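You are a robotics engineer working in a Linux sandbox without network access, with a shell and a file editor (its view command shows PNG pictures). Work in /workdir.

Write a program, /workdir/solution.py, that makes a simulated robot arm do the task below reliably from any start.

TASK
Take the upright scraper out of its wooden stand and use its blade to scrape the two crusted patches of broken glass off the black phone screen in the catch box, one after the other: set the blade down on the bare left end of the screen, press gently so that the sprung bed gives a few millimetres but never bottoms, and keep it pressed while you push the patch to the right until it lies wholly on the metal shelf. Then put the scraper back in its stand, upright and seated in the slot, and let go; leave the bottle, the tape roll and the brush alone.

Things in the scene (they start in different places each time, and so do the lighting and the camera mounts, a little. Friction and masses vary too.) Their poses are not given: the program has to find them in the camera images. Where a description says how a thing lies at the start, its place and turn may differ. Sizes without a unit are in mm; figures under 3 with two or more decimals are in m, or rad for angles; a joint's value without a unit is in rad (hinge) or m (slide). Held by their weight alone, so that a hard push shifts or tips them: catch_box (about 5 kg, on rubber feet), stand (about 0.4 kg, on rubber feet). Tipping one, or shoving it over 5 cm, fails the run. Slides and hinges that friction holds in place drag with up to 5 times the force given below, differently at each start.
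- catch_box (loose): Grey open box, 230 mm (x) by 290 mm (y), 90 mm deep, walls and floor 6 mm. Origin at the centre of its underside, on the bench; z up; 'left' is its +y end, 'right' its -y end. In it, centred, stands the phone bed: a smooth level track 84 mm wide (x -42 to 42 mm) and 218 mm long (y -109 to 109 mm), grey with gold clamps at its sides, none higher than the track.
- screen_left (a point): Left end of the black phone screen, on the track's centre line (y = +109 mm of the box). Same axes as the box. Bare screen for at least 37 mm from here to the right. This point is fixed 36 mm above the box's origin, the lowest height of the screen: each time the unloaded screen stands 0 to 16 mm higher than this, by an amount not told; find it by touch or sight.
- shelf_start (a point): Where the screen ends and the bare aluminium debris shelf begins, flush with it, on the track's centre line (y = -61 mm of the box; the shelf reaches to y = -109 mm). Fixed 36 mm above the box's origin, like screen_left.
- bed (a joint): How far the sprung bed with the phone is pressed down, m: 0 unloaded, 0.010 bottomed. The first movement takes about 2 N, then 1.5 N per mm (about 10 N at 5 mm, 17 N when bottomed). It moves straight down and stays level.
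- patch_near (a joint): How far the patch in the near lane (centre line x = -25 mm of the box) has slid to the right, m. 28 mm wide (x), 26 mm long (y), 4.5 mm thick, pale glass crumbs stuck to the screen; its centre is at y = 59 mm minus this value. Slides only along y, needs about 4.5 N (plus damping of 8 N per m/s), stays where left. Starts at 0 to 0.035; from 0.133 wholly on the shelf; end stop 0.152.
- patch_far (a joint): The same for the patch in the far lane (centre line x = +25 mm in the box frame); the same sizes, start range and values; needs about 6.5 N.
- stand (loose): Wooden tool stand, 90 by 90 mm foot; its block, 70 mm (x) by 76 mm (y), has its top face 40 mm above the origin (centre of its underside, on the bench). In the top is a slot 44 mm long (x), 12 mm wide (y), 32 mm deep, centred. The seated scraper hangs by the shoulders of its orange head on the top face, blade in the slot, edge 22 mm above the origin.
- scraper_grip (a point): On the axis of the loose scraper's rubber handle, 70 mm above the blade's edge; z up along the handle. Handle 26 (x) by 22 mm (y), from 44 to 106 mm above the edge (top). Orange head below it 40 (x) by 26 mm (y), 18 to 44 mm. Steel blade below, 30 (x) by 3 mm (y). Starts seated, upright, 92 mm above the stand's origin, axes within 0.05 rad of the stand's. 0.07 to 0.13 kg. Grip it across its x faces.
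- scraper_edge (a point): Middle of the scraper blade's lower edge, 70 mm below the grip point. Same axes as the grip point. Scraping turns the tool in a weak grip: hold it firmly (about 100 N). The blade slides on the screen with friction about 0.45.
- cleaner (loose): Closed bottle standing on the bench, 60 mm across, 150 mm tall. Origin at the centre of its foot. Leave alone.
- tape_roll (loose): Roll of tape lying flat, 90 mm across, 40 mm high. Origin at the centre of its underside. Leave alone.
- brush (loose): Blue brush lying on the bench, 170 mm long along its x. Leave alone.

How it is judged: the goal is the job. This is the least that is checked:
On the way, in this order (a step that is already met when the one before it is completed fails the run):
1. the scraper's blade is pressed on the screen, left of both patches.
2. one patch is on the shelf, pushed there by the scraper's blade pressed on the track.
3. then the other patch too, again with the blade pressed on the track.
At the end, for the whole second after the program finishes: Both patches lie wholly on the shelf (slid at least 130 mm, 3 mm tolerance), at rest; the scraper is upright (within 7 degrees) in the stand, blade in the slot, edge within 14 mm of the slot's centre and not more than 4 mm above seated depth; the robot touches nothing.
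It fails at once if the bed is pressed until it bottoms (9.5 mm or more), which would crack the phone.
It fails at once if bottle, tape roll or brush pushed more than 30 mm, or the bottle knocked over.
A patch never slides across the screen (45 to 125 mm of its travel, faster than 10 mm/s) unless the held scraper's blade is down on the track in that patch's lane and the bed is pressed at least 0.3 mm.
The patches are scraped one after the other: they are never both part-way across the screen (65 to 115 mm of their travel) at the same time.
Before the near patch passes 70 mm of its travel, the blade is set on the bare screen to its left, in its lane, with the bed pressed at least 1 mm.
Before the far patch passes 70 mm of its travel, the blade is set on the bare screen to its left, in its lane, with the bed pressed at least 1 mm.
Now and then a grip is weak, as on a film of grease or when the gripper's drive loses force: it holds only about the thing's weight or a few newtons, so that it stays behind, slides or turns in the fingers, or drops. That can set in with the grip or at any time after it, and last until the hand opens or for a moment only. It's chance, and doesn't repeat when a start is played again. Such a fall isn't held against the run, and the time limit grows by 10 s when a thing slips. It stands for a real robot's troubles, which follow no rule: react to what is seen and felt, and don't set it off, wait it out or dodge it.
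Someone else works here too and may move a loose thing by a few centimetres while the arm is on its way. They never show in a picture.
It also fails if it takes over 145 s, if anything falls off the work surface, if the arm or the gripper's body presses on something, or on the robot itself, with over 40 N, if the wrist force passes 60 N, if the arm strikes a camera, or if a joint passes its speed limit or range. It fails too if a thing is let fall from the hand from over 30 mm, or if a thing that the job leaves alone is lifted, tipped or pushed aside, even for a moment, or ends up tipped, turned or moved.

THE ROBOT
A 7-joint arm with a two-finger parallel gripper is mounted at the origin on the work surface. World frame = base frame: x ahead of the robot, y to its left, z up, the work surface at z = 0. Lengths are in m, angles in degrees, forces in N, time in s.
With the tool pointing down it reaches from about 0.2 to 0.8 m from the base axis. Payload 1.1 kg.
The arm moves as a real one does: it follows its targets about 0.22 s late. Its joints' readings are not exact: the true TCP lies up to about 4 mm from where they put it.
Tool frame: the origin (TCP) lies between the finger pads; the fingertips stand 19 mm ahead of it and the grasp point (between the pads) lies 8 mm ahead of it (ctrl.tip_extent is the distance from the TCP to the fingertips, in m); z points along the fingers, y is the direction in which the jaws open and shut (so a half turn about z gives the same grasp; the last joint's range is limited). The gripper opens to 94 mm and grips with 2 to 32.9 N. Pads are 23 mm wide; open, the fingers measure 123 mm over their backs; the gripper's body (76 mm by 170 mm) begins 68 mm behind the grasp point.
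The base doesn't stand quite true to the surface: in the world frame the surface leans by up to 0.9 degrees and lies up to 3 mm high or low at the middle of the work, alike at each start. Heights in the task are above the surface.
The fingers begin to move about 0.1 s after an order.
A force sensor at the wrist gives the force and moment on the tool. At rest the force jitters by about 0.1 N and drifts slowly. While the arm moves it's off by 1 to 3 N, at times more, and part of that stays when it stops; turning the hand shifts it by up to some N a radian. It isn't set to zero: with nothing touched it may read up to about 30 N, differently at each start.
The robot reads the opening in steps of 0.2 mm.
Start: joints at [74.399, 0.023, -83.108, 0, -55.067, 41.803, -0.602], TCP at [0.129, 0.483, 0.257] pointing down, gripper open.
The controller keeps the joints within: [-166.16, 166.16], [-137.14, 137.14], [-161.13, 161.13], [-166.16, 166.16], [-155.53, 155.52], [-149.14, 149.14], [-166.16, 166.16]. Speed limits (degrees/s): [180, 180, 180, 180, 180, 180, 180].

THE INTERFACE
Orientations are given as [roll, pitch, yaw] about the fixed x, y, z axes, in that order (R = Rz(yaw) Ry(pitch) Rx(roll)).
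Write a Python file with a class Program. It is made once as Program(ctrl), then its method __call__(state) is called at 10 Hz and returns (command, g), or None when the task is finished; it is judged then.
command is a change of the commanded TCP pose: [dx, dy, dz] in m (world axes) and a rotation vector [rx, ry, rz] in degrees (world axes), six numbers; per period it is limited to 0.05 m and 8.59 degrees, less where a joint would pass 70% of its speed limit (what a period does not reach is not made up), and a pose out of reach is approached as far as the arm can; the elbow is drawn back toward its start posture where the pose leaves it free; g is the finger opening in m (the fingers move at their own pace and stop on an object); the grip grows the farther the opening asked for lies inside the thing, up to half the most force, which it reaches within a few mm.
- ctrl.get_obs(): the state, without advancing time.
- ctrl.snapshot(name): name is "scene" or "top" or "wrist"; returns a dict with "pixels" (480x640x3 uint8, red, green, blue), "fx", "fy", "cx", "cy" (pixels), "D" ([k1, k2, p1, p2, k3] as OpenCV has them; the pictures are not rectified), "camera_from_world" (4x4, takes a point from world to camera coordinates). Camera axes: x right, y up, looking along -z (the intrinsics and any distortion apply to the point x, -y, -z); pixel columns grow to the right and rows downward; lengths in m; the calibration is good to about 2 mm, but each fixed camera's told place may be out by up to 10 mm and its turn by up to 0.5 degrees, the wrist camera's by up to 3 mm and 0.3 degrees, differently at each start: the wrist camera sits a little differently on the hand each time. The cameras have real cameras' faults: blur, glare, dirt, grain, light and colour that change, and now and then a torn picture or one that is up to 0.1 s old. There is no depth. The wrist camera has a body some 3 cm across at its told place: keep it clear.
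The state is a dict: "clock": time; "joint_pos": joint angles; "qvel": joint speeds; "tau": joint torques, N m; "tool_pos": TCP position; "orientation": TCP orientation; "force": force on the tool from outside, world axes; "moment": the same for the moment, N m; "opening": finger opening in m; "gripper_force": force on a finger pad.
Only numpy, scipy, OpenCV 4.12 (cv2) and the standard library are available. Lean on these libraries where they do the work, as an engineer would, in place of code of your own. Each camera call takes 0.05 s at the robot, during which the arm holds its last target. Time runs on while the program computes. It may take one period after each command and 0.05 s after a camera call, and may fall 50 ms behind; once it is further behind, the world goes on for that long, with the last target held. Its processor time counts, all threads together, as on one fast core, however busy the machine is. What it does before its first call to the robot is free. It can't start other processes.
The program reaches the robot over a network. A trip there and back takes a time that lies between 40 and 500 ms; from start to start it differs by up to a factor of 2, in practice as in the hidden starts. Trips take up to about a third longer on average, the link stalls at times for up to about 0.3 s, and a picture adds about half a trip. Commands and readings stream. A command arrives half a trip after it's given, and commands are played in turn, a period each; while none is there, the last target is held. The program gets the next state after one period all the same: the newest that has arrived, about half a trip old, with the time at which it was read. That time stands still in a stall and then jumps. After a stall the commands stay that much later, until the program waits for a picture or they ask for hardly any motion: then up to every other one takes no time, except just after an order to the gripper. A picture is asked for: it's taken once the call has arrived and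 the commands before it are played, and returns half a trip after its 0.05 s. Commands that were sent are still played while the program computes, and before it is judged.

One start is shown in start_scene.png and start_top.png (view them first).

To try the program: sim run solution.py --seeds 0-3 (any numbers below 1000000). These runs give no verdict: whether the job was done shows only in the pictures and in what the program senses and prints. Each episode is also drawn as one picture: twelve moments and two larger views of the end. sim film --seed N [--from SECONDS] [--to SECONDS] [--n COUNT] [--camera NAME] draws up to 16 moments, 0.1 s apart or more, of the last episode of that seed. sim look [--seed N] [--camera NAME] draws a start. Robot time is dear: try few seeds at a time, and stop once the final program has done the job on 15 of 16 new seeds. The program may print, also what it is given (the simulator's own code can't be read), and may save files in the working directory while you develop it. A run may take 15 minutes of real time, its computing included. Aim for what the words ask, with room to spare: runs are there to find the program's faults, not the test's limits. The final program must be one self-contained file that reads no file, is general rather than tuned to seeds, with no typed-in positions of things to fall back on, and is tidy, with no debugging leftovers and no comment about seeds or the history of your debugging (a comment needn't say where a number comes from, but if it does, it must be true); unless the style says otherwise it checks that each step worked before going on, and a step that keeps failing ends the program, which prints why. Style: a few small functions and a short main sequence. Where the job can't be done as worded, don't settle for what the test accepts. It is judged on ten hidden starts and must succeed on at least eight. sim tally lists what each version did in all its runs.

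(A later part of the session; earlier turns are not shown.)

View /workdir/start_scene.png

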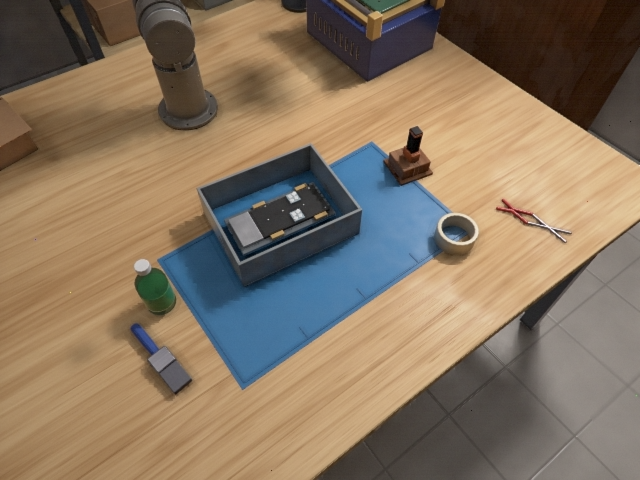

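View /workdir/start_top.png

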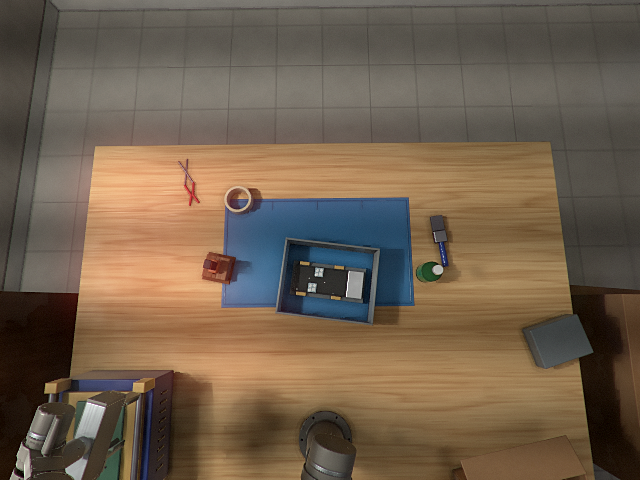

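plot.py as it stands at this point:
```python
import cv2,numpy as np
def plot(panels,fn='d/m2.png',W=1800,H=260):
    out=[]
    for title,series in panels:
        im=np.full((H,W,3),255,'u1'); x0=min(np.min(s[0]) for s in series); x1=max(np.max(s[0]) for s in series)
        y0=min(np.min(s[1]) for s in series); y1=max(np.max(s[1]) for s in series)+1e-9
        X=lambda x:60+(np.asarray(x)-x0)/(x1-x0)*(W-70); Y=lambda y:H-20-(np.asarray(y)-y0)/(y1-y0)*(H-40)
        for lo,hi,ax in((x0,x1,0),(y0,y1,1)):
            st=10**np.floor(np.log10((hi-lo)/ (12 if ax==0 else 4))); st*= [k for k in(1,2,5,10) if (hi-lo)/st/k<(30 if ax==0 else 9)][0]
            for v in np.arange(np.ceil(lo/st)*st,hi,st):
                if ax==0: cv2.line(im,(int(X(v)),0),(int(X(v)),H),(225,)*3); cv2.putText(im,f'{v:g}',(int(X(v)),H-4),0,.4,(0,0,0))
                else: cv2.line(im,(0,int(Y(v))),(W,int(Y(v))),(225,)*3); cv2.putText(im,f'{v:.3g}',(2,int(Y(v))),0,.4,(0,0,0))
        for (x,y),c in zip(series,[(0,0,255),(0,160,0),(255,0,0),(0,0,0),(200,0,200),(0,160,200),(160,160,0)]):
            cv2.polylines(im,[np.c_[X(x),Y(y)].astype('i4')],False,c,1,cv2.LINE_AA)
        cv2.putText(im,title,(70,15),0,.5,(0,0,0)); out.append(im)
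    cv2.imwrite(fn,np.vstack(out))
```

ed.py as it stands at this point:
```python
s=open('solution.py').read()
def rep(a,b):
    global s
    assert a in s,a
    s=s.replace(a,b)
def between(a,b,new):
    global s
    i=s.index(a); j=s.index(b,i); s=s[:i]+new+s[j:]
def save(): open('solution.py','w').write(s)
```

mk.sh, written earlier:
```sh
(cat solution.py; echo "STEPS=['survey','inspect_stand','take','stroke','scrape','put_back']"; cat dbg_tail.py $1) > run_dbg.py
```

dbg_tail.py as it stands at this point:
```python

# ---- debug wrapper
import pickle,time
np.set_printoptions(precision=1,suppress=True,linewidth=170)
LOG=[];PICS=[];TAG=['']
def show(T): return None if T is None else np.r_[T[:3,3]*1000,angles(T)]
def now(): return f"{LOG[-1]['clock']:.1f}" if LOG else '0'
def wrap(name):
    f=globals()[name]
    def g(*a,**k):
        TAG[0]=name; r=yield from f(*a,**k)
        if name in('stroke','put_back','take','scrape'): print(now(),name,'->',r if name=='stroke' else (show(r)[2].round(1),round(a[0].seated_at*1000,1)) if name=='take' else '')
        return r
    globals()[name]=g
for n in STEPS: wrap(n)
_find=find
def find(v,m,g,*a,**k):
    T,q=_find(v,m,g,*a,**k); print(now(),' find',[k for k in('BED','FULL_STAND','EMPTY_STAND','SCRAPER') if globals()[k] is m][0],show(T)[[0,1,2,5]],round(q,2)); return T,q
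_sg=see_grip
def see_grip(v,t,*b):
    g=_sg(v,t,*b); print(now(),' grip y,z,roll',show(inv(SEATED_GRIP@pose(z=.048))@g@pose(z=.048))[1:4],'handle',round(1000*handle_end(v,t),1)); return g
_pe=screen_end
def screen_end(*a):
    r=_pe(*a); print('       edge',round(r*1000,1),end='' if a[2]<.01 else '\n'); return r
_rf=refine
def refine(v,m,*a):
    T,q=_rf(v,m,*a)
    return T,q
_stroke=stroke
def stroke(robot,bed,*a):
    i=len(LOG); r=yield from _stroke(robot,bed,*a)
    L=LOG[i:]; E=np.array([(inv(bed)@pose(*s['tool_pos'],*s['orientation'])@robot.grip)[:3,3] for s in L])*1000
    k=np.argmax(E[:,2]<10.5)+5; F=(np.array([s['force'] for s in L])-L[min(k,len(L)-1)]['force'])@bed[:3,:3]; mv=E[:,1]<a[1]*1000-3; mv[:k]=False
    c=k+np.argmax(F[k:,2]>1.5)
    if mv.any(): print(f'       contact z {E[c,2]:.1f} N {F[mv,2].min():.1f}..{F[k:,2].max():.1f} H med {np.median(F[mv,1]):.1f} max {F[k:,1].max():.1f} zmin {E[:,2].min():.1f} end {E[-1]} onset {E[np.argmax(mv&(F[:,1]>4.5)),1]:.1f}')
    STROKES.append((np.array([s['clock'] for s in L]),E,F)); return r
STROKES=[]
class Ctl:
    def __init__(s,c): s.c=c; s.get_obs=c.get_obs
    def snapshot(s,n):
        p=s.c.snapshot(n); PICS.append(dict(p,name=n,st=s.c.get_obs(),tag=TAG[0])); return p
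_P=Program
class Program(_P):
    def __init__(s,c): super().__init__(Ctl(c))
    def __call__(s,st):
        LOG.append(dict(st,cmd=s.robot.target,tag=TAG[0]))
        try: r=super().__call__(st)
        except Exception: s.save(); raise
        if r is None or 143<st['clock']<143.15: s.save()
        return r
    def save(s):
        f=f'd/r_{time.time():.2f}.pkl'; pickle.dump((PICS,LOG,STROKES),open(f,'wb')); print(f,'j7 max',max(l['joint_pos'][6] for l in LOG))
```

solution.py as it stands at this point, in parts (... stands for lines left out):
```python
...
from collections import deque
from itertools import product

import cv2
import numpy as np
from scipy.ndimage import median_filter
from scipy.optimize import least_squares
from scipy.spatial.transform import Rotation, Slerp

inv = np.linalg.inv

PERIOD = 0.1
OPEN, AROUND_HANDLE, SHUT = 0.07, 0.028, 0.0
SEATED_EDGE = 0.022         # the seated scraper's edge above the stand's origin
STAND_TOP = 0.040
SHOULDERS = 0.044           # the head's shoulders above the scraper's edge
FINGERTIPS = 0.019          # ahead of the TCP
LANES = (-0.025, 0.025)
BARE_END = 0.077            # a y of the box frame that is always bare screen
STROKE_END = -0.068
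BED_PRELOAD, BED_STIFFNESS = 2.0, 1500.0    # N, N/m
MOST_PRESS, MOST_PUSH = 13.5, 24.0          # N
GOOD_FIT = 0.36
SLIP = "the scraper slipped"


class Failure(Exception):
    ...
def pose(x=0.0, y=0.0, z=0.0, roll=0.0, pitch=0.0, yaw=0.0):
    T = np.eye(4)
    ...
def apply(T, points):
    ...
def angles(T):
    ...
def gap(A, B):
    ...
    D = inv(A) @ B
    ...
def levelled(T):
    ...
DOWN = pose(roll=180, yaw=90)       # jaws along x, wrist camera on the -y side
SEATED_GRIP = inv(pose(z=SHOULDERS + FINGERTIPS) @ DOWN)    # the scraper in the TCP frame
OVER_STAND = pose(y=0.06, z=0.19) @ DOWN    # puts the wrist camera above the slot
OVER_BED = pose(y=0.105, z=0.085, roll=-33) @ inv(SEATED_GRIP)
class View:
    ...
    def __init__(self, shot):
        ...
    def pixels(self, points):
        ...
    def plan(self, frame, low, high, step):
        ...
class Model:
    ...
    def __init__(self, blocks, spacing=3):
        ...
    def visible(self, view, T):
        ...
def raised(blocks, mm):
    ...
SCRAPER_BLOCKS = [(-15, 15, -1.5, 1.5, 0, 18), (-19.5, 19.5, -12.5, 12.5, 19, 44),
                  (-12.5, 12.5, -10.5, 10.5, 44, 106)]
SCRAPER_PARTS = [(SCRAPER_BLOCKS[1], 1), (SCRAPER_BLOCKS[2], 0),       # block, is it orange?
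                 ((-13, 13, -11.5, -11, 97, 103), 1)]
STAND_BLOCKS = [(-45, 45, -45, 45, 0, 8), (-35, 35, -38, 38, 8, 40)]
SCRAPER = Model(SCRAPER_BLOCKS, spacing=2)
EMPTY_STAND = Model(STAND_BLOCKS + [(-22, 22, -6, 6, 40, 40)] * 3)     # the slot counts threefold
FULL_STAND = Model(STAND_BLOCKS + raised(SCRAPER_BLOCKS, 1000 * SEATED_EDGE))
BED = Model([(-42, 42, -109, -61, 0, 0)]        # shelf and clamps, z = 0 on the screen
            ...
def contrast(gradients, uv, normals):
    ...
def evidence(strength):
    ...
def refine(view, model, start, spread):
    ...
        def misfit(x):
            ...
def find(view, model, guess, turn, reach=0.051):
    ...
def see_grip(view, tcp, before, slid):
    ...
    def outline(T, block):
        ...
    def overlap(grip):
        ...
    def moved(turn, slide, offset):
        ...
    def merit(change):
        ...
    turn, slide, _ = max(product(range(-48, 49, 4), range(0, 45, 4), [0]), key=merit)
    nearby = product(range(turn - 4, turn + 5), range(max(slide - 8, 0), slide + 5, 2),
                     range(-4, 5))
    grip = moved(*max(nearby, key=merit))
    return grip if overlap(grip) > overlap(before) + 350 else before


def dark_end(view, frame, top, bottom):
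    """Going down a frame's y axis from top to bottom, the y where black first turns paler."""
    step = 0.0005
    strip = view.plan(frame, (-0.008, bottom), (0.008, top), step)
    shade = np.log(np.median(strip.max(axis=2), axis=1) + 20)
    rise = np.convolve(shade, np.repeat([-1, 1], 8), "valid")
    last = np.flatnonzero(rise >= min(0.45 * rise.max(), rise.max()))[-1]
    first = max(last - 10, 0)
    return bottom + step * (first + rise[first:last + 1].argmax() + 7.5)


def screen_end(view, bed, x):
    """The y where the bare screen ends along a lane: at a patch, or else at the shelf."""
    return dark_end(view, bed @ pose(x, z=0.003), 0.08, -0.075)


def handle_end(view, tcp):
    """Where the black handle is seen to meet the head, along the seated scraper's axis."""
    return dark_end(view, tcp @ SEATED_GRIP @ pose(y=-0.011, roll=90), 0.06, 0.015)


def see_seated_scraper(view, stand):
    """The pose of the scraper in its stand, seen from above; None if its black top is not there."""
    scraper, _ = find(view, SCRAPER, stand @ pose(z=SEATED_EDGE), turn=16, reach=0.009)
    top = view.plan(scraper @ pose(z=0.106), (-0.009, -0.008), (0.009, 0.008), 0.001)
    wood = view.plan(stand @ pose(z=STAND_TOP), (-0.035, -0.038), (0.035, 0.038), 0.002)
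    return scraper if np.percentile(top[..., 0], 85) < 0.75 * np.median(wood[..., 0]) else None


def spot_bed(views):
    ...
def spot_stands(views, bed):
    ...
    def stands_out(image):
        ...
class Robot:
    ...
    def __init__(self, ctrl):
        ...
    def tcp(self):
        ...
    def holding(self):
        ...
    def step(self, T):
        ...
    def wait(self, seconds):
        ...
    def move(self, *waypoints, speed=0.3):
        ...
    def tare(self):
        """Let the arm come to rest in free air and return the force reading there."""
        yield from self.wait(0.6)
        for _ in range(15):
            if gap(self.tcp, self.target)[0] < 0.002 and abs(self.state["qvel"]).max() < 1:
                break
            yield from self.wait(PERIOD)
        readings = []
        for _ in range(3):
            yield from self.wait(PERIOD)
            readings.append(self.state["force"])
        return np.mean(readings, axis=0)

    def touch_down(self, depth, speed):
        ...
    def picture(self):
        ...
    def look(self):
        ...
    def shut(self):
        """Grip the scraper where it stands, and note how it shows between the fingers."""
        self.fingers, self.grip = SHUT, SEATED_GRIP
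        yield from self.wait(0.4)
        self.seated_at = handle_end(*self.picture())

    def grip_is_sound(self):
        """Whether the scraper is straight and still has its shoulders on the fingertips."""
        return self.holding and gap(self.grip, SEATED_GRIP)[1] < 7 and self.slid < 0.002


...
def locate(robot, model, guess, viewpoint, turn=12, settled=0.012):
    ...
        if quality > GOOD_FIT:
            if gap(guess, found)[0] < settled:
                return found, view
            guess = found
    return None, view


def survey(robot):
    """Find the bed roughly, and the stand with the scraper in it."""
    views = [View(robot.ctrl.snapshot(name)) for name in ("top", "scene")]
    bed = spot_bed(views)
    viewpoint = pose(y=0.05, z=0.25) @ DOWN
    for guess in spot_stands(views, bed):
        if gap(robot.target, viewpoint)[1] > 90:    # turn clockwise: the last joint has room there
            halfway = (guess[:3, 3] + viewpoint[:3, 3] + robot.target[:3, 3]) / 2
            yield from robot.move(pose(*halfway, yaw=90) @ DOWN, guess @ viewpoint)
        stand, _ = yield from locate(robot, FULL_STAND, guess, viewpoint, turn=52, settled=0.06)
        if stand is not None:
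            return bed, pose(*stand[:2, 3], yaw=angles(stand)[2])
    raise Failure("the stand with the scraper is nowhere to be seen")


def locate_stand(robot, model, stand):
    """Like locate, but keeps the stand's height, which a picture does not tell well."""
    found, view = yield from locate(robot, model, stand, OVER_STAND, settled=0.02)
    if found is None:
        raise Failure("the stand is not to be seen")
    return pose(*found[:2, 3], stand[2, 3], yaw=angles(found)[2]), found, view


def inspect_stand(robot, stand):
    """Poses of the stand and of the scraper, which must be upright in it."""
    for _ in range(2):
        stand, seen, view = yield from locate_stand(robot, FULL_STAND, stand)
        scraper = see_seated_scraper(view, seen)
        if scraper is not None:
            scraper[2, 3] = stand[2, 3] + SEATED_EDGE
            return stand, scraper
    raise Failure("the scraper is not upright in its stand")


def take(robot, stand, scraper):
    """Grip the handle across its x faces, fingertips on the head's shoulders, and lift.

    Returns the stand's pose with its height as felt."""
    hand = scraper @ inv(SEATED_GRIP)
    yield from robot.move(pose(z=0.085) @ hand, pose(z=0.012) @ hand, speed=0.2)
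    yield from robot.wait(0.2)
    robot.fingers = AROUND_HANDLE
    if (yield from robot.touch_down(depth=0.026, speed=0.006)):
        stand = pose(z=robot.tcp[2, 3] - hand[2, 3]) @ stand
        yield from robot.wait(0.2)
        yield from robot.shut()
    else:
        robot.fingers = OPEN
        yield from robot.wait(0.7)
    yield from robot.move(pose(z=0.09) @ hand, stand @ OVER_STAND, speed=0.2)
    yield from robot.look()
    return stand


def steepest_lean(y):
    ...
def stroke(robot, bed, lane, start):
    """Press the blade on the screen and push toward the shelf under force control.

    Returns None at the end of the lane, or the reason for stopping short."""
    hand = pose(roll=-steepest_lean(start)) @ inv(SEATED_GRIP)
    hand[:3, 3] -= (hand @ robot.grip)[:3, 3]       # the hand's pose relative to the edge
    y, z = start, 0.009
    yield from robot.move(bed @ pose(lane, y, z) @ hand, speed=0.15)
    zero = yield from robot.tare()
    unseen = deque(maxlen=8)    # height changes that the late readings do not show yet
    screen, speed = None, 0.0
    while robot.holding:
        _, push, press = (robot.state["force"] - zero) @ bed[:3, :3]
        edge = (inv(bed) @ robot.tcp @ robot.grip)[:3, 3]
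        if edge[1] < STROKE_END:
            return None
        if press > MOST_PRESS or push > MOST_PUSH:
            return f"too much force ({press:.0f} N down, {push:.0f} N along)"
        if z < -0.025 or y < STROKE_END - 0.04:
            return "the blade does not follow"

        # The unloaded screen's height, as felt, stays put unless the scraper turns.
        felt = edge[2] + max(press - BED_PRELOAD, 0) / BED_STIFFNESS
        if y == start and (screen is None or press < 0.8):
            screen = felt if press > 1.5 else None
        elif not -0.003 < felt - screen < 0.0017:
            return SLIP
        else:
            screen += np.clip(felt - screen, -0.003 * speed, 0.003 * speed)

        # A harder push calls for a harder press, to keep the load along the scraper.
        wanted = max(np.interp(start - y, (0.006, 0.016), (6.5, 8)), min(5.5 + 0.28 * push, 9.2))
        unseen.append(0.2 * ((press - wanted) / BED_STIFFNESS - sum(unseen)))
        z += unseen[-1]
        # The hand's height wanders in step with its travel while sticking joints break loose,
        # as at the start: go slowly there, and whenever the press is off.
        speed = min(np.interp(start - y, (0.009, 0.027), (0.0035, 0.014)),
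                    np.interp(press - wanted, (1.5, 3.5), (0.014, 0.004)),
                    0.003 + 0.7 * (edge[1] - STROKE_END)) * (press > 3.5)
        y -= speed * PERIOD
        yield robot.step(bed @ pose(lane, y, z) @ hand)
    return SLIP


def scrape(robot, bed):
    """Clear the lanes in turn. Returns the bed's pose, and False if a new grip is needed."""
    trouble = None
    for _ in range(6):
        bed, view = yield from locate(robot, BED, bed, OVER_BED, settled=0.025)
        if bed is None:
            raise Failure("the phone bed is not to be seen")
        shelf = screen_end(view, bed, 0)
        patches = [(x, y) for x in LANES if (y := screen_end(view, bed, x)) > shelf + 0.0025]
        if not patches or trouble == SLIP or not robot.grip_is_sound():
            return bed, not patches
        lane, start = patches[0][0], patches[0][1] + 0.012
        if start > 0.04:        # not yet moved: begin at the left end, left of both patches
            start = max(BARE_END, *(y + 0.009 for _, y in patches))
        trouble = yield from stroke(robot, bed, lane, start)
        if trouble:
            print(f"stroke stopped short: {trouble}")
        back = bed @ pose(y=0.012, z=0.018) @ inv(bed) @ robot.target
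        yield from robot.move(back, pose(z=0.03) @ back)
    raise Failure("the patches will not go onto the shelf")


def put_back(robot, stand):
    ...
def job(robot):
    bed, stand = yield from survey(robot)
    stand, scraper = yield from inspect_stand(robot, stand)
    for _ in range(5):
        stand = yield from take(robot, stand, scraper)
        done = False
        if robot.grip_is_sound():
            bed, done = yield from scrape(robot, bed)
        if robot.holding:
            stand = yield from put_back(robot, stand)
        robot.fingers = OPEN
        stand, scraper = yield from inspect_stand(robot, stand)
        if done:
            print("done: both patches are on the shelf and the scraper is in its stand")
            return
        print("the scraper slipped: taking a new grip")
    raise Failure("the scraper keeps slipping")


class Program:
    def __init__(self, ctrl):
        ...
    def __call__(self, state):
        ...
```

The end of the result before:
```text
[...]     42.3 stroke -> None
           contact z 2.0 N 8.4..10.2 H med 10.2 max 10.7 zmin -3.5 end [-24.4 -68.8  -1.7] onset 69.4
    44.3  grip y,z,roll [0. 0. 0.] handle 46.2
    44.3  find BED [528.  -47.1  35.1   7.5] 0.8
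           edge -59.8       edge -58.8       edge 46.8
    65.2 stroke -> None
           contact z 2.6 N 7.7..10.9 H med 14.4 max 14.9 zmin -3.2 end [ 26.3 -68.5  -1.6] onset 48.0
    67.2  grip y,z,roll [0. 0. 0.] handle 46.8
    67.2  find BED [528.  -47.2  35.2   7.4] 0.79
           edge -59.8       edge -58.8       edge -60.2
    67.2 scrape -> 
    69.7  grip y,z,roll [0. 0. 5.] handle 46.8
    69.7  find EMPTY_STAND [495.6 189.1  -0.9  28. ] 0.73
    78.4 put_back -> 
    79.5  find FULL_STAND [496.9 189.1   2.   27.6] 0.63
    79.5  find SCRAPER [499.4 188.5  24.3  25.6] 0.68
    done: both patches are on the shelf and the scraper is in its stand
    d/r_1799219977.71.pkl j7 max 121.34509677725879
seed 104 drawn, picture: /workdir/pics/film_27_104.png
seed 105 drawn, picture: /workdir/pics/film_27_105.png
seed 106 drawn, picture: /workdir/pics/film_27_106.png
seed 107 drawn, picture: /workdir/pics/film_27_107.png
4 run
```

```bash
cd /workdir; python3 - <<'E'
from solution import *
import pickle,glob
from plot import plot
l=pickle.load(open(glob.glob('d/r_*9988.16*')[0],'rb'))[1]
for s in l:
    if 18<s['clock']<23.5: print(round(s['clock'],1),round(np.linalg.norm(s['tool_pos']-[.596,-.051,.0]),3),end='; ')
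p=pickle.load(open(glob.glob('d/r_*9894.42*')[0],'rb'))[0]
Q=[q for q in p if q['tag'] in('scrape','stroke')]; cv2.imwrite('d/m.png',np.hstack([q['pixels'][...,::-1] for q in Q]))
v=View(Q[0]); B=pose(.6265,-.053,.0489,yaw=-12.6); S=[]
for x in (0,-.025,.025):
    strip=v.plan(B@pose(x,z=.003),(-.008,-.075),(.008,.08),.0005); sh=np.log(np.median(strip.max(2),1)+20); S.append((np.arange(len(sh))*.5-75,sh))
plot([('',S)],H=400)
E
```

View /workdir/d/m.png

View /workdir/d/m2.png

```text
18.1 0.448; 18.2 0.448; 18.3 0.448; 18.4 0.448; 18.5 0.447; 18.6 0.441; 18.7 0.429; 18.8 0.417; 18.9 0.395; 19.0 0.375; 19.1 0.354; 19.2 0.333; 19.3 0.315; 19.4 0.294; 19.5 0.277; 19.6 0.262; 19.7 0.253; 19.8 0.248; 19.9 0.244; 20.8 0.242; 20.9 0.242; 21.0 0.242; 21.1 0.242; 21.2 0.242; 21.3 0.237; 21.4 0.232; 21.5 0.23; 21.6 0.228; 22.5 0.226; 22.6 0.226; 22.7 0.226; 22.7 0.226; 23.0 0.226; 23.1 0.227; 23.1 0.228; 23.2 0.23; 23.3 0.232;
```

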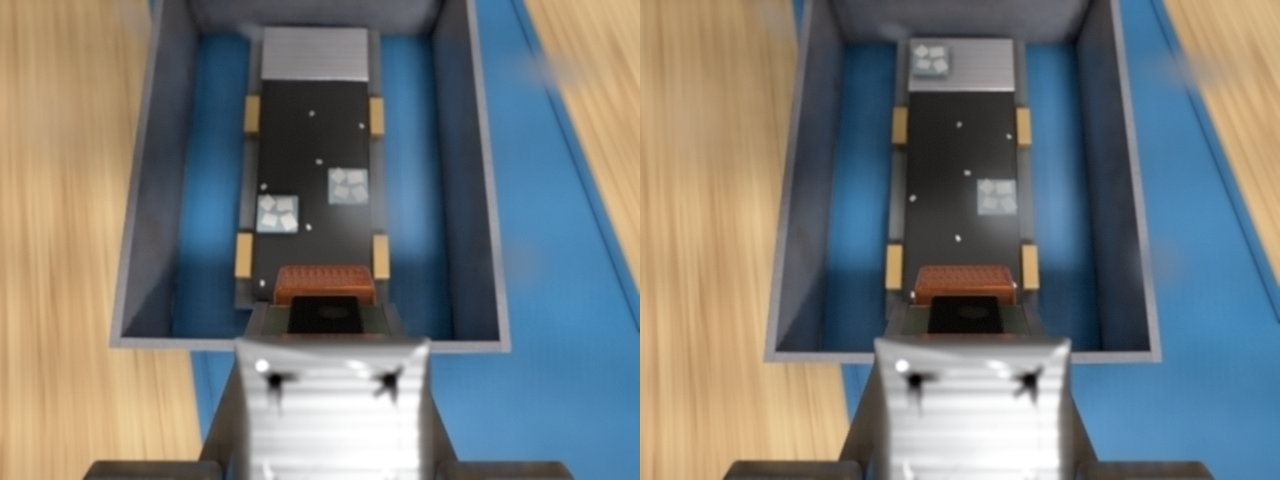

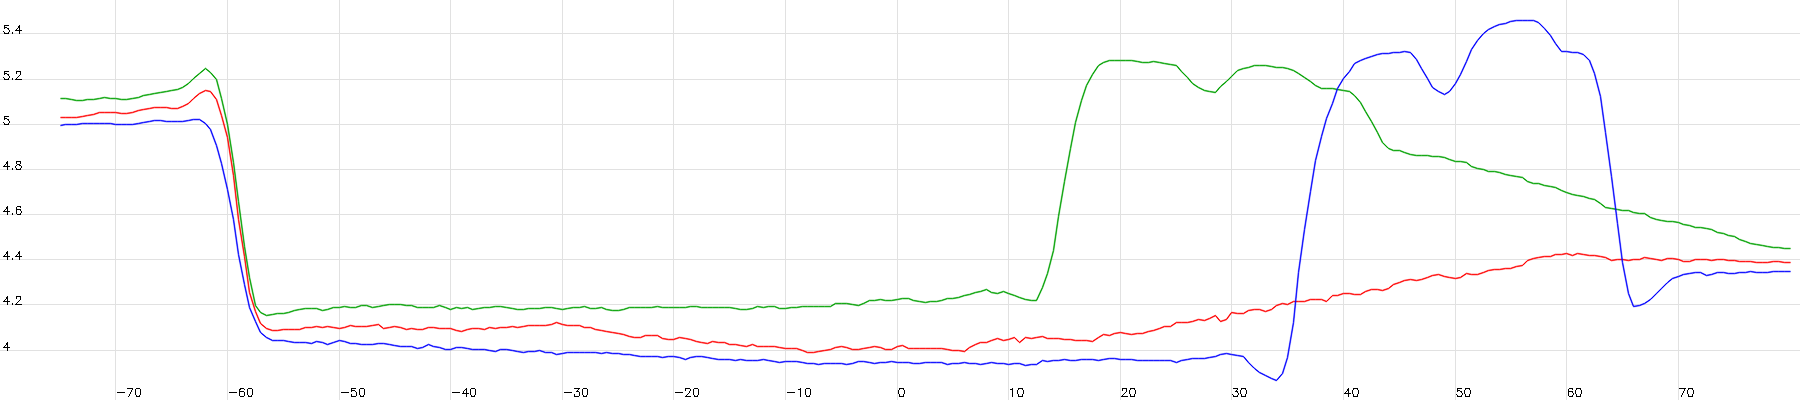

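```bash
cd /workdir; python3 - <<'E'
from ed import *
between("def dark_end","def see_seated_scraper",'''def steps_along(view, frame, low, high):
    """Places along a frame's y axis, and how much paler it is just below each than above."""
    step = 0.0005
    strip = view.plan(frame, (-0.008, low), (0.008, high), step)
    shade = np.log(np.median(strip.max(axis=2), axis=1) + 20)
    paler = np.convolve(shade, np.repeat([-1, 1], 8) / 8, "valid")
    return low + step * (np.arange(len(paler)) + 7.5), paler


def see_patch(view, bed, lane):
    """The y of a patch's left edge, or None if the screen is bare in this lane."""
    frame = bed @ pose(z=0.003)
    y, between_lanes = steps_along(view, frame, -0.075, 0.08)
    _, left = steps_along(view, frame @ pose(lane), -0.075, 0.08)
    _, right = steps_along(view, frame @ pose(lane, -0.028), -0.075, 0.08)
    shelf = (between_lanes * (y < -0.05)).argmax()
    # Glare may wash out one edge, and the right edge does not show against the shelf.
    strength = left + (-right).clip(0) * (y > y[shelf] + 0.03)
    strength[y < y[shelf] + 0.004] = 0
    return y[strength.argmax()] if strength.max() > 0.5 * between_lanes[shelf] else None


def handle_end(view, tcp):
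    """Where the black handle is seen to meet the head, along the seated scraper's axis."""
    z, paler = steps_along(view, tcp @ SEATED_GRIP @ pose(y=-0.011, roll=90), 0.015, 0.06)
    peaks, _ = find_peaks(paler, height=0.45 * paler.max())
    return z[peaks[-1]] if len(peaks) else z[0]


''')
rep("from scipy.spatial","from scipy.signal import find_peaks\nfrom scipy.spatial")
rep("OPEN, AROUND_HANDLE, SHUT = 0.07,","OPEN, AROUND_HANDLE, SHUT = 0.09,")
rep('''        """Let the arm come to rest in free air and return the force reading there."""
        yield from self.wait(0.6)
        for _ in range(15):''','''        """Let the arm come to rest in free air and return the force reading there."""
        for _ in range(20):''')
rep("def survey(robot):",'''def has_moved(robot, model, T):
    """A last look from close by: is the thing seen to be somewhere else by now?"""
    found, quality = find((yield from robot.look()), model, T, turn=4)
    return quality > GOOD_FIT and np.linalg.norm((found - T)[:2, 3]) > 0.012


def survey(robot):''')
between("    yield from robot.wait(0.2)\n    robot.fingers = AROUND","    yield from robot.move(pose(z=0.09) @ hand",'''    if not (yield from has_moved(robot, FULL_STAND, stand)):
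        robot.fingers = AROUND_HANDLE
        yield from robot.wait(0.6)
        if (yield from robot.touch_down(depth=0.026, speed=0.006)):
            stand = pose(z=robot.tcp[2, 3] - hand[2, 3]) @ stand
            yield from robot.shut()
        else:
            robot.fingers = OPEN
            yield from robot.wait(0.7)
''')
rep('''        self.fingers, self.grip = SHUT, SEATED_GRIP
''','''        yield from self.wait(0.2)
        self.fingers, self.grip = SHUT, SEATED_GRIP
''')
rep('''    zero = yield from robot.tare()
    unseen''','''    if (yield from has_moved(robot, BED, bed)):
        return "the box was moved"
    zero = yield from robot.tare()
    unseen''')
between("def scrape(","        if trouble:",'''def scrape(robot, bed, unswept):
    """Clear the lanes in turn, striking each from unswept once the blade has run its length.

    Returns the bed's pose, and False if a new grip is needed to finish."""
    trouble = None
    for _ in range(6):
        bed, view = yield from locate(robot, BED, bed, OVER_BED, settled=0.03)
        if bed is None:
            raise Failure("the phone bed is not to be seen")
        patches = {x: see_patch(view, bed, x) for x in LANES}
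        lanes = [x for x in LANES if x in unswept or patches[x] is not None]
        if not lanes or trouble == SLIP or not robot.grip_is_sound():
            return bed, not lanes
        edges = [PATCH_HOME if patches[x] is None else patches[x] for x in lanes]
        if edges[0] > 0.03:     # hardly moved: begin at the left end, left of both patches
            start = np.clip(max(edges), PATCH_HOME - 0.004, PATCH_HOME) + 0.009
        else:
            start = edges[0] + 0.012
        trouble = yield from stroke(robot, bed, lanes[0], start)
''')
rep("""            print(f"stroke stopped short: {trouble}")
""","""            print(f"stroke stopped short: {trouble}")
        else:
            unswept.discard(lanes[0])
""")
rep("BARE_END = 0.077            # a y of the box frame that is always bare screen\n","PATCH_HOME = 0.072          # y in the box frame that no patch reaches beyond\n")
rep("bed, done = yield from scrape(robot, bed)","bed, done = yield from scrape(robot, bed, unswept)")
rep("    for _ in range(5):\n        stand = yield from take","    unswept = set(LANES)\n    for _ in range(5):\n        stand = yield from take")
rep('print("the scraper slipped: taking a new grip")','print("no sound grip on the scraper: taking it anew")')
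save()
d=open('dbg_tail.py').read().replace('screen_end','see_patch').replace("round(r*1000,1),end","r and round(r*1000,1),end")
open('dbg_tail.py','w').write(d)
E
cat > t12.py <<'E'
import pickle,glob
exec(open('solution.py').read().replace("    return y[strength.argmax()]","    view.s=strength.max()/between_lanes[shelf]\n    return y[strength.argmax()]"))
np.set_printoptions(precision=1,suppress=True,linewidth=150)
def show(T): return np.r_[T[:3,3]*1000,angles(T)][[0,1,2,5]]
for f in sorted(glob.glob('d/r_*'))[2:]:
    p=pickle.load(open(f,'rb'))[0]; print(f); S=None
    for q in p:
        if q['name']!='wrist': continue
        tcp=pose(*q['st']['tool_pos'],*q['st']['orientation']); v=View(q); v.last_row=265
        if q['tag'] in('scrape','stroke') and tcp[2,3]>.15:
            B,k=find(v,BED,levelled(tcp@inv(OVER_BED)),4); print('  ',[(None if (y:=see_patch(v,B,x)) is None else round(float(y)*1000),round(float(v.s),2)) for x in LANES],round(1000*handle_end(v,tcp),1),end='')
        if q['tag']=='inspect_stand': S=find(v,FULL_STAND,levelled(tcp@inv(OVER_STAND)),4)[0]
        if q['tag']=='take' and tcp[2,3]<.1: v.last_row=295; T,k=find(v,FULL_STAND,S,4); print('   take',show(T)-show(S),round(k,2))
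    print()
E
python3 t12.py
```

```text
d/r_1799218767.81.pkl
   [(64, 1.75), (64, 1.81)] 47.2   [(None, 0.25), (64, 2.0)] 46.2   [(None, 0.09), (None, 0.1)] 46.8
d/r_1799218927.76.pkl
   [(51, 2.26), (46, 2.53)] 42.7   [(51, 2.25), (46, 2.45)] 41.2   [(51, 2.16), (46, 2.39)] 52.8   [(51, 2.31), (46, 2.61)] 50.2   [(None, 0.18), (46, 2.54)] 48.2   [(None, 0.11), (None, 0.18)] 47.8
d/r_1799219512.54.pkl
   take [ 1.5  1.5  5.9 -0.5] 0.6
   [(71, 2.01), (40, 2.03)] 47.8   [(None, 0.2), (40, 2.22)] 46.8   [(None, 0.25), (None, 0.07)] 47.2
d/r_1799219528.67.pkl
   take [0.7 0.2 1.  0.5] 0.63
   [(39, 2.45), (61, 2.64)] 46.8   [(38, 2.46), (61, 2.64)] 46.2   [(None, 0.15), (61, 2.48)] 45.8   [(None, 0.12), (None, 0.13)] 45.2
d/r_1799219534.65.pkl
   take [ 0.2  0.9  1.  -0.1] 0.62
   take [0.3 0.3 1.5 0. ] 0.61
   [(52, 1.34), (51, 2.55)] 42.2   [(None, 0.25), (51, 2.51)] 41.2   [(None, 0.21), (None, 0.19)] 41.2
d/r_1799219540.21.pkl
   take [-0.1 -0.7  2.5  1.4] 0.53
   [(53, 2.69), (39, 2.74)] 40.2   [(53, 2.73), (39, 2.25)] 39.2   [(None, 0.18), (39, 2.27)] 38.8   [(None, 0.21), (None, 0.22)] 38.8
d/r_1799219894.42.pkl
   take [ 0.6  0.7  3.  -0.5] 0.62
   [(43, 1.19), (64, 2.22)] 40.8   [(43, 0.87), (None, 0.16)] 39.8
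d/r_1799219953.91.pkl
   take [ 0.7  0.2 -1.4 -0.3] 0.67
   [(67, 2.09), (62, 2.37)] 50.2   [(None, 0.09), (62, 2.27)] 49.8   [(None, 0.28), (None, 0.1)] 49.8
d/r_1799219977.71.pkl
   take [ 0.6  0.5 -0.2 -0. ] 0.65
   [(69, 2.3), (47, 2.17)] 47.2   [(None, 0.29), (47, 2.09)] 45.8   [(None, 0.35), (None, 0.14)] 45.8
d/r_1799219988.16.pkl
   take [0.2 0.7 1.9 0.1] 0.64
   [(63, 1.98), (60, 2.21)] 48.2   [(62, 1.89), (60, 2.13)] 47.8   [(63, 1.84), (61, 2.14)] 45.8   [(None, 0.09), (60, 2.13)] 46.8   [(None, 0.09), (None, 0.09)] 46.8
```

```bash
cd /workdir; cat > probe_tail.py <<'E'
np.set_printoptions(precision=3,suppress=True,linewidth=150)
def job(robot):
    yield from robot.move(pose(.3,.42,.26,yaw=90)@DOWN,pose(.38,.36,.26)@DOWN)
    for yaw,p in ((-20,(.38,.36)),(-33,(.38,.36)),(-40,(.38,.36))):
        for v in (OVER_STAND,pose(z=.16)@DOWN):
            T=pose(*p,yaw=yaw)@v
            yield from robot.move(T); yield from robot.wait(1.2); print(yaw,np.round(gap(T,robot.tcp),4),robot.state['joint_pos'].round(1)); robot.target=robot.tcp
E
cat solution.py probe_tail.py > probe.py; sim run probe.py --seeds 1;  sh mk.sh; sim run run_dbg.py --seeds 104,108-110 | grep -v "grip y"
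```

```text
seed 1: ran (16.04 s)
  peaks (forces smoothed over 0.04 s; joint_speed as a share of its limit): {'wrist_N': 1.03, 'joint_speed': 0.34}
  printed:
    -20 [0.001 0.091] [ 45.6  13.7 -77.    0.  -48.4  41.  155.6]
    -20 [0.001 0.071] [ 42.9   6.1 -88.9  -0.1 -50.2  34.8 152.9]
    -33 [0.005 0.581] [ 43.6  14.1 -76.9   0.3 -47.6  41.5 166.1]
    -33 [0.001 0.066] [ 42.9   5.9 -89.1   0.1 -49.6  35.4 165.9]
    -40 [0.033 3.55 ] [ 39.1  11.7 -81.7   2.  -36.2  50.4 166.1]
    -40 [0.027 2.993] [ 38.7   2.7 -95.    1.9 -36.3  46.2 166.1]
seed 1 drawn, picture: /workdir/pics/film_28_1.png
1 run
seed 104: ran (82.79 s, 2.35 s of it while the program computed)
  peaks (forces smoothed over 0.04 s; joint_speed as a share of its limit): {'wrist_N': 17.54, 'joint_speed': 0.3}
  printed:
    5.8  find FULL_STAND [560.9 307.9   2.3  -5.6] 0.59
    7.7  find FULL_STAND [560.8 307.9   0.9  -5.7] 0.55
    7.7  find SCRAPER [563.  308.9  23.5  -6.5] 0.68
    10.2  find FULL_STAND [561.8 307.9   4.1  -5.5] 0.62
    17.6 take -> (np.float64(-0.5), np.float64(46.2))
    20.6  find BED [626.4 -53.1  49.  -12.5] 0.79
           edge 43.3       edge 64.3
    23.0  find BED [626.9 -53.2  49.1 -12.6] 0.78
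    42.5 stroke -> None
           contact z -0.5 N 8.6..11.0 H med 12.6 max 13.1 zmin -7.1 end [-26.3 -68.4  -5. ] onset 43.9
    44.5  find BED [626.4 -52.9  48.4 -12.4] 0.8
           edge None       edge 64.3
    46.9  find BED [626.6 -53.1  49.1 -12.4] 0.78
    66.2 stroke -> None
           contact z 1.3 N 7.9..11.6 H med 9.5 max 10.0 zmin -5.4 end [ 25.2 -68.1  -2.8] onset 64.6
    68.2  find BED [626.4 -53.2  48.3 -12.5] 0.79
           edge None       edge None
    68.2 scrape -> 
    71.2  find EMPTY_STAND [560.5 307.9  -0.7  -5.2] 0.63
    79.5 put_back -> 
    80.6  find FULL_STAND [561.2 308.    1.2  -5.5] 0.55
    80.6  find SCRAPER [563.7 307.3  23.1  -5.3] 0.62
    done: both patches are on the shelf and the scraper is in its stand
    d/r_1799220553.22.pkl j7 max 128.25083125114185
seed 108: ran (86.08 s, 2.97 s of it while the program computed)
  peaks (forces smoothed over 0.04 s; joint_speed as a share of its limit): {'wrist_N': 28.75, 'joint_speed': 0.28}; upsets: ['catch_box was moved 27 mm at 21.8 s']
  printed:
    6.3  find FULL_STAND [450.8 192.5  -0.7  22.5] 0.67
    8.6  find FULL_STAND [450.6 191.9  -1.7  22.2] 0.66
    8.6  find SCRAPER [449.5 194.7  19.5  22. ] 0.74
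    11.2  find FULL_STAND [450.8 192.4  -0.9  22.3] 0.65
    19.1 take -> (np.float64(-1.3), np.float64(40.2))
    22.3  find BED [ 530.1 -165.1   40.6   -5.3] 0.82
           edge 68.3       edge 36.8
    25.1  find BED [ 530.6 -165.3   41.4   -5.4] 0.78
    44.7 stroke -> None
           contact z 0.0 N 7.3..11.0 H med 13.9 max 14.4 zmin -6.2 end [-23.8 -68.1  -4.4] onset 71.3
    46.7  find BED [ 530.3 -165.1   40.1   -5.3] 0.81
           edge None       edge 36.8
    49.3  find BED [ 530.3 -165.4   40.7   -5.3] 0.78
    68.9 stroke -> None
           contact z 1.2 N 8.1..10.8 H med 14.3 max 14.9 zmin -4.7 end [ 27.4 -68.9  -3.2] onset 40.8
    70.9  find BED [ 530.3 -165.    40.    -5.3] 0.8
           edge None       edge None
    70.9 scrape -> 
    74.1  find EMPTY_STAND [450.4 192.1  -1.6  22. ] 0.73
    82.7 put_back -> 
    83.7  find FULL_STAND [450.4 192.3  -2.1  21.6] 0.67
    83.7  find SCRAPER [451.3 190.1  20.1  22.5] 0.69
    done: both patches are on the shelf and the scraper is in its stand
    d/r_1799220564.54.pkl j7 max 119.77286907919569
seed 109: ran (85.26 s, 2.46 s of it while the program computed)
  peaks (forces smoothed over 0.04 s; joint_speed as a share of its limit): {'wrist_N': 20.81, 'joint_speed': 0.29}
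  printed:
    6.3  find FULL_STAND [515.7 260.3  -2.4  -0.2] 0.66
    8.3  find FULL_STAND [516.1 260.   -0.5  -0. ] 0.65
    8.3  find SCRAPER [518.1 262.1  16.1   1. ] 0.72
    11.1  find FULL_STAND [517.3 260.8   0.3  -0.5] 0.66
    18.9 take -> (np.float64(-0.8), np.float64(47.2))
    22.2  find BED [ 558.3 -129.4   47.3   -6.1] 0.79
           edge 64.8       edge 45.2
    24.8  find BED [ 558.9 -129.7   48.4   -6.2] 0.77
    43.9 stroke -> None
           contact z 1.1 N 8.0..9.8 H med 9.7 max 10.2 zmin -4.5 end [-23.3 -68.1  -2.7] onset 64.6
    45.9  find BED [ 558.4 -129.5   47.6   -6. ] 0.79
           edge None       edge 45.2
    48.4  find BED [ 558.5 -129.6   48.2   -5.9] 0.77
    67.9 stroke -> None
           contact z 1.4 N 8.2..10.8 H med 14.5 max 15.1 zmin -4.7 end [ 26.1 -68.   -3. ] onset 45.7
    70.0  find BED [ 558.3 -129.8   47.3   -6.1] 0.78
           edge None       edge None
    70.0 scrape -> 
    73.2  find EMPTY_STAND [515.9 260.   -0.8  -0.3] 0.72
    81.8 put_back -> 
    82.9  find FULL_STAND [516.3 260.    2.4  -0.2] 0.62
    82.9  find SCRAPER [518.3 260.   22.5   2.9] 0.64
    done: both patches are on the shelf and the scraper is in its stand
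    d/r_1799220579.63.pkl j7 max 121.56250588479854
seed 110: ran (84.58 s, 2.4 s of it while the program computed)
  peaks (forces smoothed over 0.04 s; joint_speed as a share of its limit): {'wrist_N': 25.08, 'joint_speed': 0.3}
  printed:
    5.9  find FULL_STAND [415.4 240.3   0.8  11.8] 0.61
    7.8  find FULL_STAND [415.3 240.5  -0.3  11.4] 0.6
    7.8  find SCRAPER [412.2 239.   25.5  10.9] 0.69
    10.4  find FULL_STAND [415.9 240.9   1.3  11.7] 0.61
    17.9 take -> (np.float64(-1.7), np.float64(50.2))
    20.7  find BED [542.6 -82.   37.4  -0.4] 0.79
           edge 49.8       edge 54.8
    23.2  find BED [543.1 -82.1  37.4  -0.6] 0.74
    43.3 stroke -> None
           contact z -2.5 N 7.9..10.8 H med 14.5 max 15.2 zmin -8.2 end [-24.1 -68.3  -6.9] onset 52.1
    45.4  find BED [542.6 -82.   37.2  -0.3] 0.79
           edge None       edge 54.8
    47.8  find BED [542.6 -82.2  37.3  -0.2] 0.75
    68.1 stroke -> None
           contact z -1.7 N 8.4..10.8 H med 14.3 max 15.0 zmin -7.7 end [ 25.1 -68.6  -5.9] onset 57.3
    70.2  find BED [542.5 -82.2  36.9  -0.4] 0.78
           edge None       edge None
    70.2 scrape -> 
    73.1  find EMPTY_STAND [413.8 240.   -0.2  11. ] 0.64
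    81.2 put_back -> 
    82.3  find FULL_STAND [414.  240.6  -0.3  10.6] 0.58
    82.3  find SCRAPER [415.6 237.   22.6  10.2] 0.67
    done: both patches are on the shelf and the scraper is in its stand
    d/r_1799220575.25.pkl j7 max 122.98641515729166
seed 104 drawn, picture: /workdir/pics/film_32_104.png
seed 108 drawn, picture: /workdir/pics/film_32_108.png
seed 109 drawn, picture: /workdir/pics/film_32_109.png
seed 110 drawn, picture: /workdir/pics/film_32_110.png
4 run
```

```bash
cd /workdir; cat > t13.py <<'E'
import pickle,glob
from solution import *
for f in sorted(glob.glob('d/r_*'))[2:]:
    p=pickle.load(open(f,'rb'))[0]; o=[]
    for q in p:
        if q['name']!='wrist' or q['st']['opening']>.03: continue
        tcp=pose(*q['st']['tool_pos'],*q['st']['orientation']); v=View(q)
        z,pl=steps_along(v,tcp@SEATED_GRIP@pose(y=-.011,roll=90),-.015,.06); pk=find_peaks(pl,height=.04)[0][::-1]; h=handle_end(v,tcp)
        j=pk[abs(z[pk]-h).argmin()]; o.append(f"{pl[j]:.2f}"+''.join(f'(!{pl[k]:.2f})' for k in pk if k>j))
    print(f[-11:-4],*o)
E
python3 t13.py
```

```text
8767.81 0.89 0.86 0.80 0.76 0.84
8927.76 1.01 0.84 0.84 0.61 0.81 0.82 0.80 0.82 0.97 0.85 0.84 0.82 0.95
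9512.54 0.93 0.96 0.84 0.85 0.84 0.97
9528.67 0.76 0.62 0.75 0.75 0.75 0.74 0.63(!0.09)
9534.65 0.69(!0.05) 0.70 0.82 0.82 0.71 0.69 0.70 0.80
9540.21 0.34 0.35 0.22 0.23 0.23 0.22 0.34
9894.42 0.96 0.93 0.93 0.92 0.94(!0.05)
9953.91 0.72 0.73 0.69 0.72 0.72 0.72
9977.71 1.02 1.05 1.00 0.96 0.91 1.03
9988.16 0.88 0.94 0.96 0.96 0.96 0.95 0.93 0.91
0553.22 1.03 1.00 1.05 0.98 1.03 0.96 1.05 1.01
0564.54 0.81 0.90 0.82 0.81 0.82 0.80 0.81 0.90
0575.25 0.70 0.60 0.56 0.50 0.56 0.50 0.55 0.63
0579.63 0.82 0.87 0.78 0.80 0.78 0.80 0.78 0.85
```

```bash
cd /workdir; python3 - <<'E'
from ed import *
rep('''pose(y=-0.011, roll=90), 0.015, 0.06)
    peaks, _ = find_peaks(paler, height=0.45 * paler.max())''','''pose(y=-0.011, roll=90), -0.015, 0.06)
    peaks, _ = find_peaks(paler, height=0.14)''')
rep("""        return self.holding and gap(self.grip, SEATED_GRIP)[1] < 7 and self.slid < 0.002""","""        shift, turn = gap(self.grip, SEATED_GRIP)
        return self.holding and shift < 0.012 and turn < 7 and self.slid < 0.0025""")
save()
E
cat > fault_tail.py <<'E'
_P2=Program
class Program(_P2):
    weak=False; n=0; t0=None
    def __call__(s,st):
        r=super().__call__(st)
        if r is None: return r
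        if r[1]>.05: s.weak=False; s.t0=None
        if not s.weak and s.n<len(EV) and r[1]==0:
            kind,dt=EV[s.n]; f=st['force']-LOG[0]['force']
            if s.t0 is None and (kind=='grip' or kind=='push' and f[1]>8 and TAG[0]=='stroke'): s.t0=st['clock']
            if s.t0 is not None and st['clock']>=s.t0+dt: s.weak=True; s.n+=1; print(now(),'INJECT',kind)
        return (r[0],G) if s.weak and r[1]==0 else r
    def save(s):
        super().save()
        for t,E,F in STROKES:
            f0=[l for l in LOG if l['clock']>=t[0]+3.2][0]['force'] if t[-1]>t[0]+3.2 else 0
            print('peak N',round(max(l['force'][2]-f0[2] for l in LOG if t[0]<l['clock']<t[-1]+1.5),1),'min pad',round(min(l['gripper_force'] for l in LOG if t[0]<l['clock']<t[-1]),1))
E
sh mk.sh; (cat run_dbg.py; echo "EV=[('push',3.),('push',4.)]; G=.0256"; cat fault_tail.py) > fa.py;  (cat run_dbg.py; echo "EV=[('grip',0.),('push',.2)]; G=.0256"; cat fault_tail.py) > fb.py
(sim run fa.py --seeds 110 > d/fa.txt &  sim run fb.py --seeds 106 > d/fb.txt; wait); cat d/fa.txt d/fb.txt
```

```text
seed 110: ran (86.33 s, 2.37 s of it while the program computed)
  peaks (forces smoothed over 0.04 s; joint_speed as a share of its limit): {'wrist_N': 24.14, 'joint_speed': 0.3}
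  printed:
    5.9  find FULL_STAND [415.4 240.4   0.4  11.5] 0.61
    7.8  find FULL_STAND [415.2 240.6   0.   11.3] 0.6
    7.8  find SCRAPER [412.4 239.   25.6  10.7] 0.67
    10.3  find FULL_STAND [416.  240.7   2.3  11.7] 0.61
    17.9  grip y,z,roll [ 2.1 -2.   4. ] handle 50.8
    17.9 take -> (np.float64(-1.8), np.float64(51.3))
    20.7  grip y,z,roll [ 2.1 -2.   4. ] handle 51.3
    20.7  find BED [542.6 -82.   37.4  -0.4] 0.79
           edge 49.8       edge 54.8
    23.1  grip y,z,roll [ 2.1 -2.   4. ] handle 51.3
    23.1  find BED [543.2 -81.8  36.9  -0.8] 0.73
    37.7 INJECT push
    43.9 stroke -> None
           contact z -4.5 N 8.0..10.9 H med 14.5 max 15.2 zmin -10.3 end [-24.2 -68.7  -8.8] onset 51.3
    45.9  grip y,z,roll [ 2.1 -2.   4. ] handle 51.3
    45.9  find BED [542.6 -82.   37.2  -0.2] 0.79
           edge None       edge 54.8
    48.4  grip y,z,roll [ 2.1 -2.   4. ] handle 51.3
    48.4  find BED [542.4 -81.9  36.3  -0. ] 0.74
    69.5 stroke -> None
           contact z -3.6 N 8.4..10.8 H med 14.3 max 14.8 zmin -9.5 end [ 24.9 -68.6  -7.7] onset 56.5
    71.6  grip y,z,roll [ 2.1 -2.   4. ] handle 51.3
    71.6  find BED [542.5 -82.1  37.   -0.4] 0.78
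           edge None       edge None
    71.6 scrape -> 
    74.5  grip y,z,roll [ 2.1 -2.   4. ] handle 51.3
    74.5  find EMPTY_STAND [414.1 240.1   0.4  10.8] 0.65
    83.0 put_back -> 
    84.1  find FULL_STAND [414.2 240.6  -0.4  10.7] 0.58
    84.1  find SCRAPER [414.8 239.8  21.5   8.7] 0.66
    done: both patches are on the shelf and the scraper is in its stand
    d/r_1799221129.13.pkl j7 max 122.9861351454125
    peak N 11.0 min pad 27.9
    peak N 10.9 min pad 21.6
seed 110 drawn, picture: /workdir/pics/film_33_110.png
1 run
seed 106: ran (83.98 s, 2.21 s of it while the program computed)
  peaks (forces smoothed over 0.04 s; joint_speed as a share of its limit): {'wrist_N': 18.57, 'joint_speed': 0.28}
  printed:
    5.9  find FULL_STAND [482.6 238.3   0.1 -18.4] 0.71
    7.8  find FULL_STAND [481.9 238.6   1.2 -17.5] 0.68
    7.8  find SCRAPER [480.2 236.8  26.  -19.9] 0.72
    10.2  find FULL_STAND [482.7 238.8  -0.2 -18. ] 0.67
    14.5 INJECT grip
    17.4  grip y,z,roll [ 2.2 -2.   5. ] handle 51.3
    17.4 take -> (np.float64(-1.0), np.float64(51.8))
    20.2  grip y,z,roll [ 2.2 -2.   5. ] handle 51.3
    20.2  find BED [680.3 -24.9  52.8  -1.6] 0.78
           edge 67.3       edge 62.3
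    22.5  grip y,z,roll [ 2.2 -2.   5. ] handle 51.8
    22.5  find BED [680.9 -24.1  54.1  -2. ] 0.75
    42.9 stroke -> None
           contact z -3.0 N 8.1..11.3 H med 14.6 max 15.4 zmin -9.3 end [-25.1 -68.4  -6.7] onset 69.7
    45.1  grip y,z,roll [ 2.2 -2.   5. ] handle 51.3
    45.1  find BED [680.5 -24.5  53.2  -1.6] 0.78
           edge None       edge 61.8
    47.4  grip y,z,roll [ 2.2 -2.   5. ] handle 51.3
    47.4  find BED [680.1 -25.   53.4  -1.4] 0.68
    67.8 stroke -> None
           contact z -1.0 N 8.7..11.1 H med 15.1 max 15.6 zmin -7.8 end [ 26.5 -68.9  -5.5] onset 62.5
    69.8  grip y,z,roll [3. 0. 8.] handle 51.3
    69.8  find BED [680.5 -24.5  53.4  -1.6] 0.77
           edge None       edge None
    69.8 scrape -> 
    72.6  grip y,z,roll [3. 0. 8.] handle 51.3
    72.6  find EMPTY_STAND [481.9 238.    0.1 -17.8] 0.74
    80.7 put_back -> 
    81.8  find FULL_STAND [482.4 237.5   2.3 -18. ] 0.63
    81.8  find SCRAPER [485.1 236.2  25.6 -30.3] 0.74
    done: both patches are on the shelf and the scraper is in its stand
    d/r_1799221074.22.pkl j7 max 138.38238809087628
    peak N 11.2 min pad 17.7
    peak N 11.1 min pad 15.2
seed 106 drawn, picture: /workdir/pics/film_34_106.png
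1 run
```

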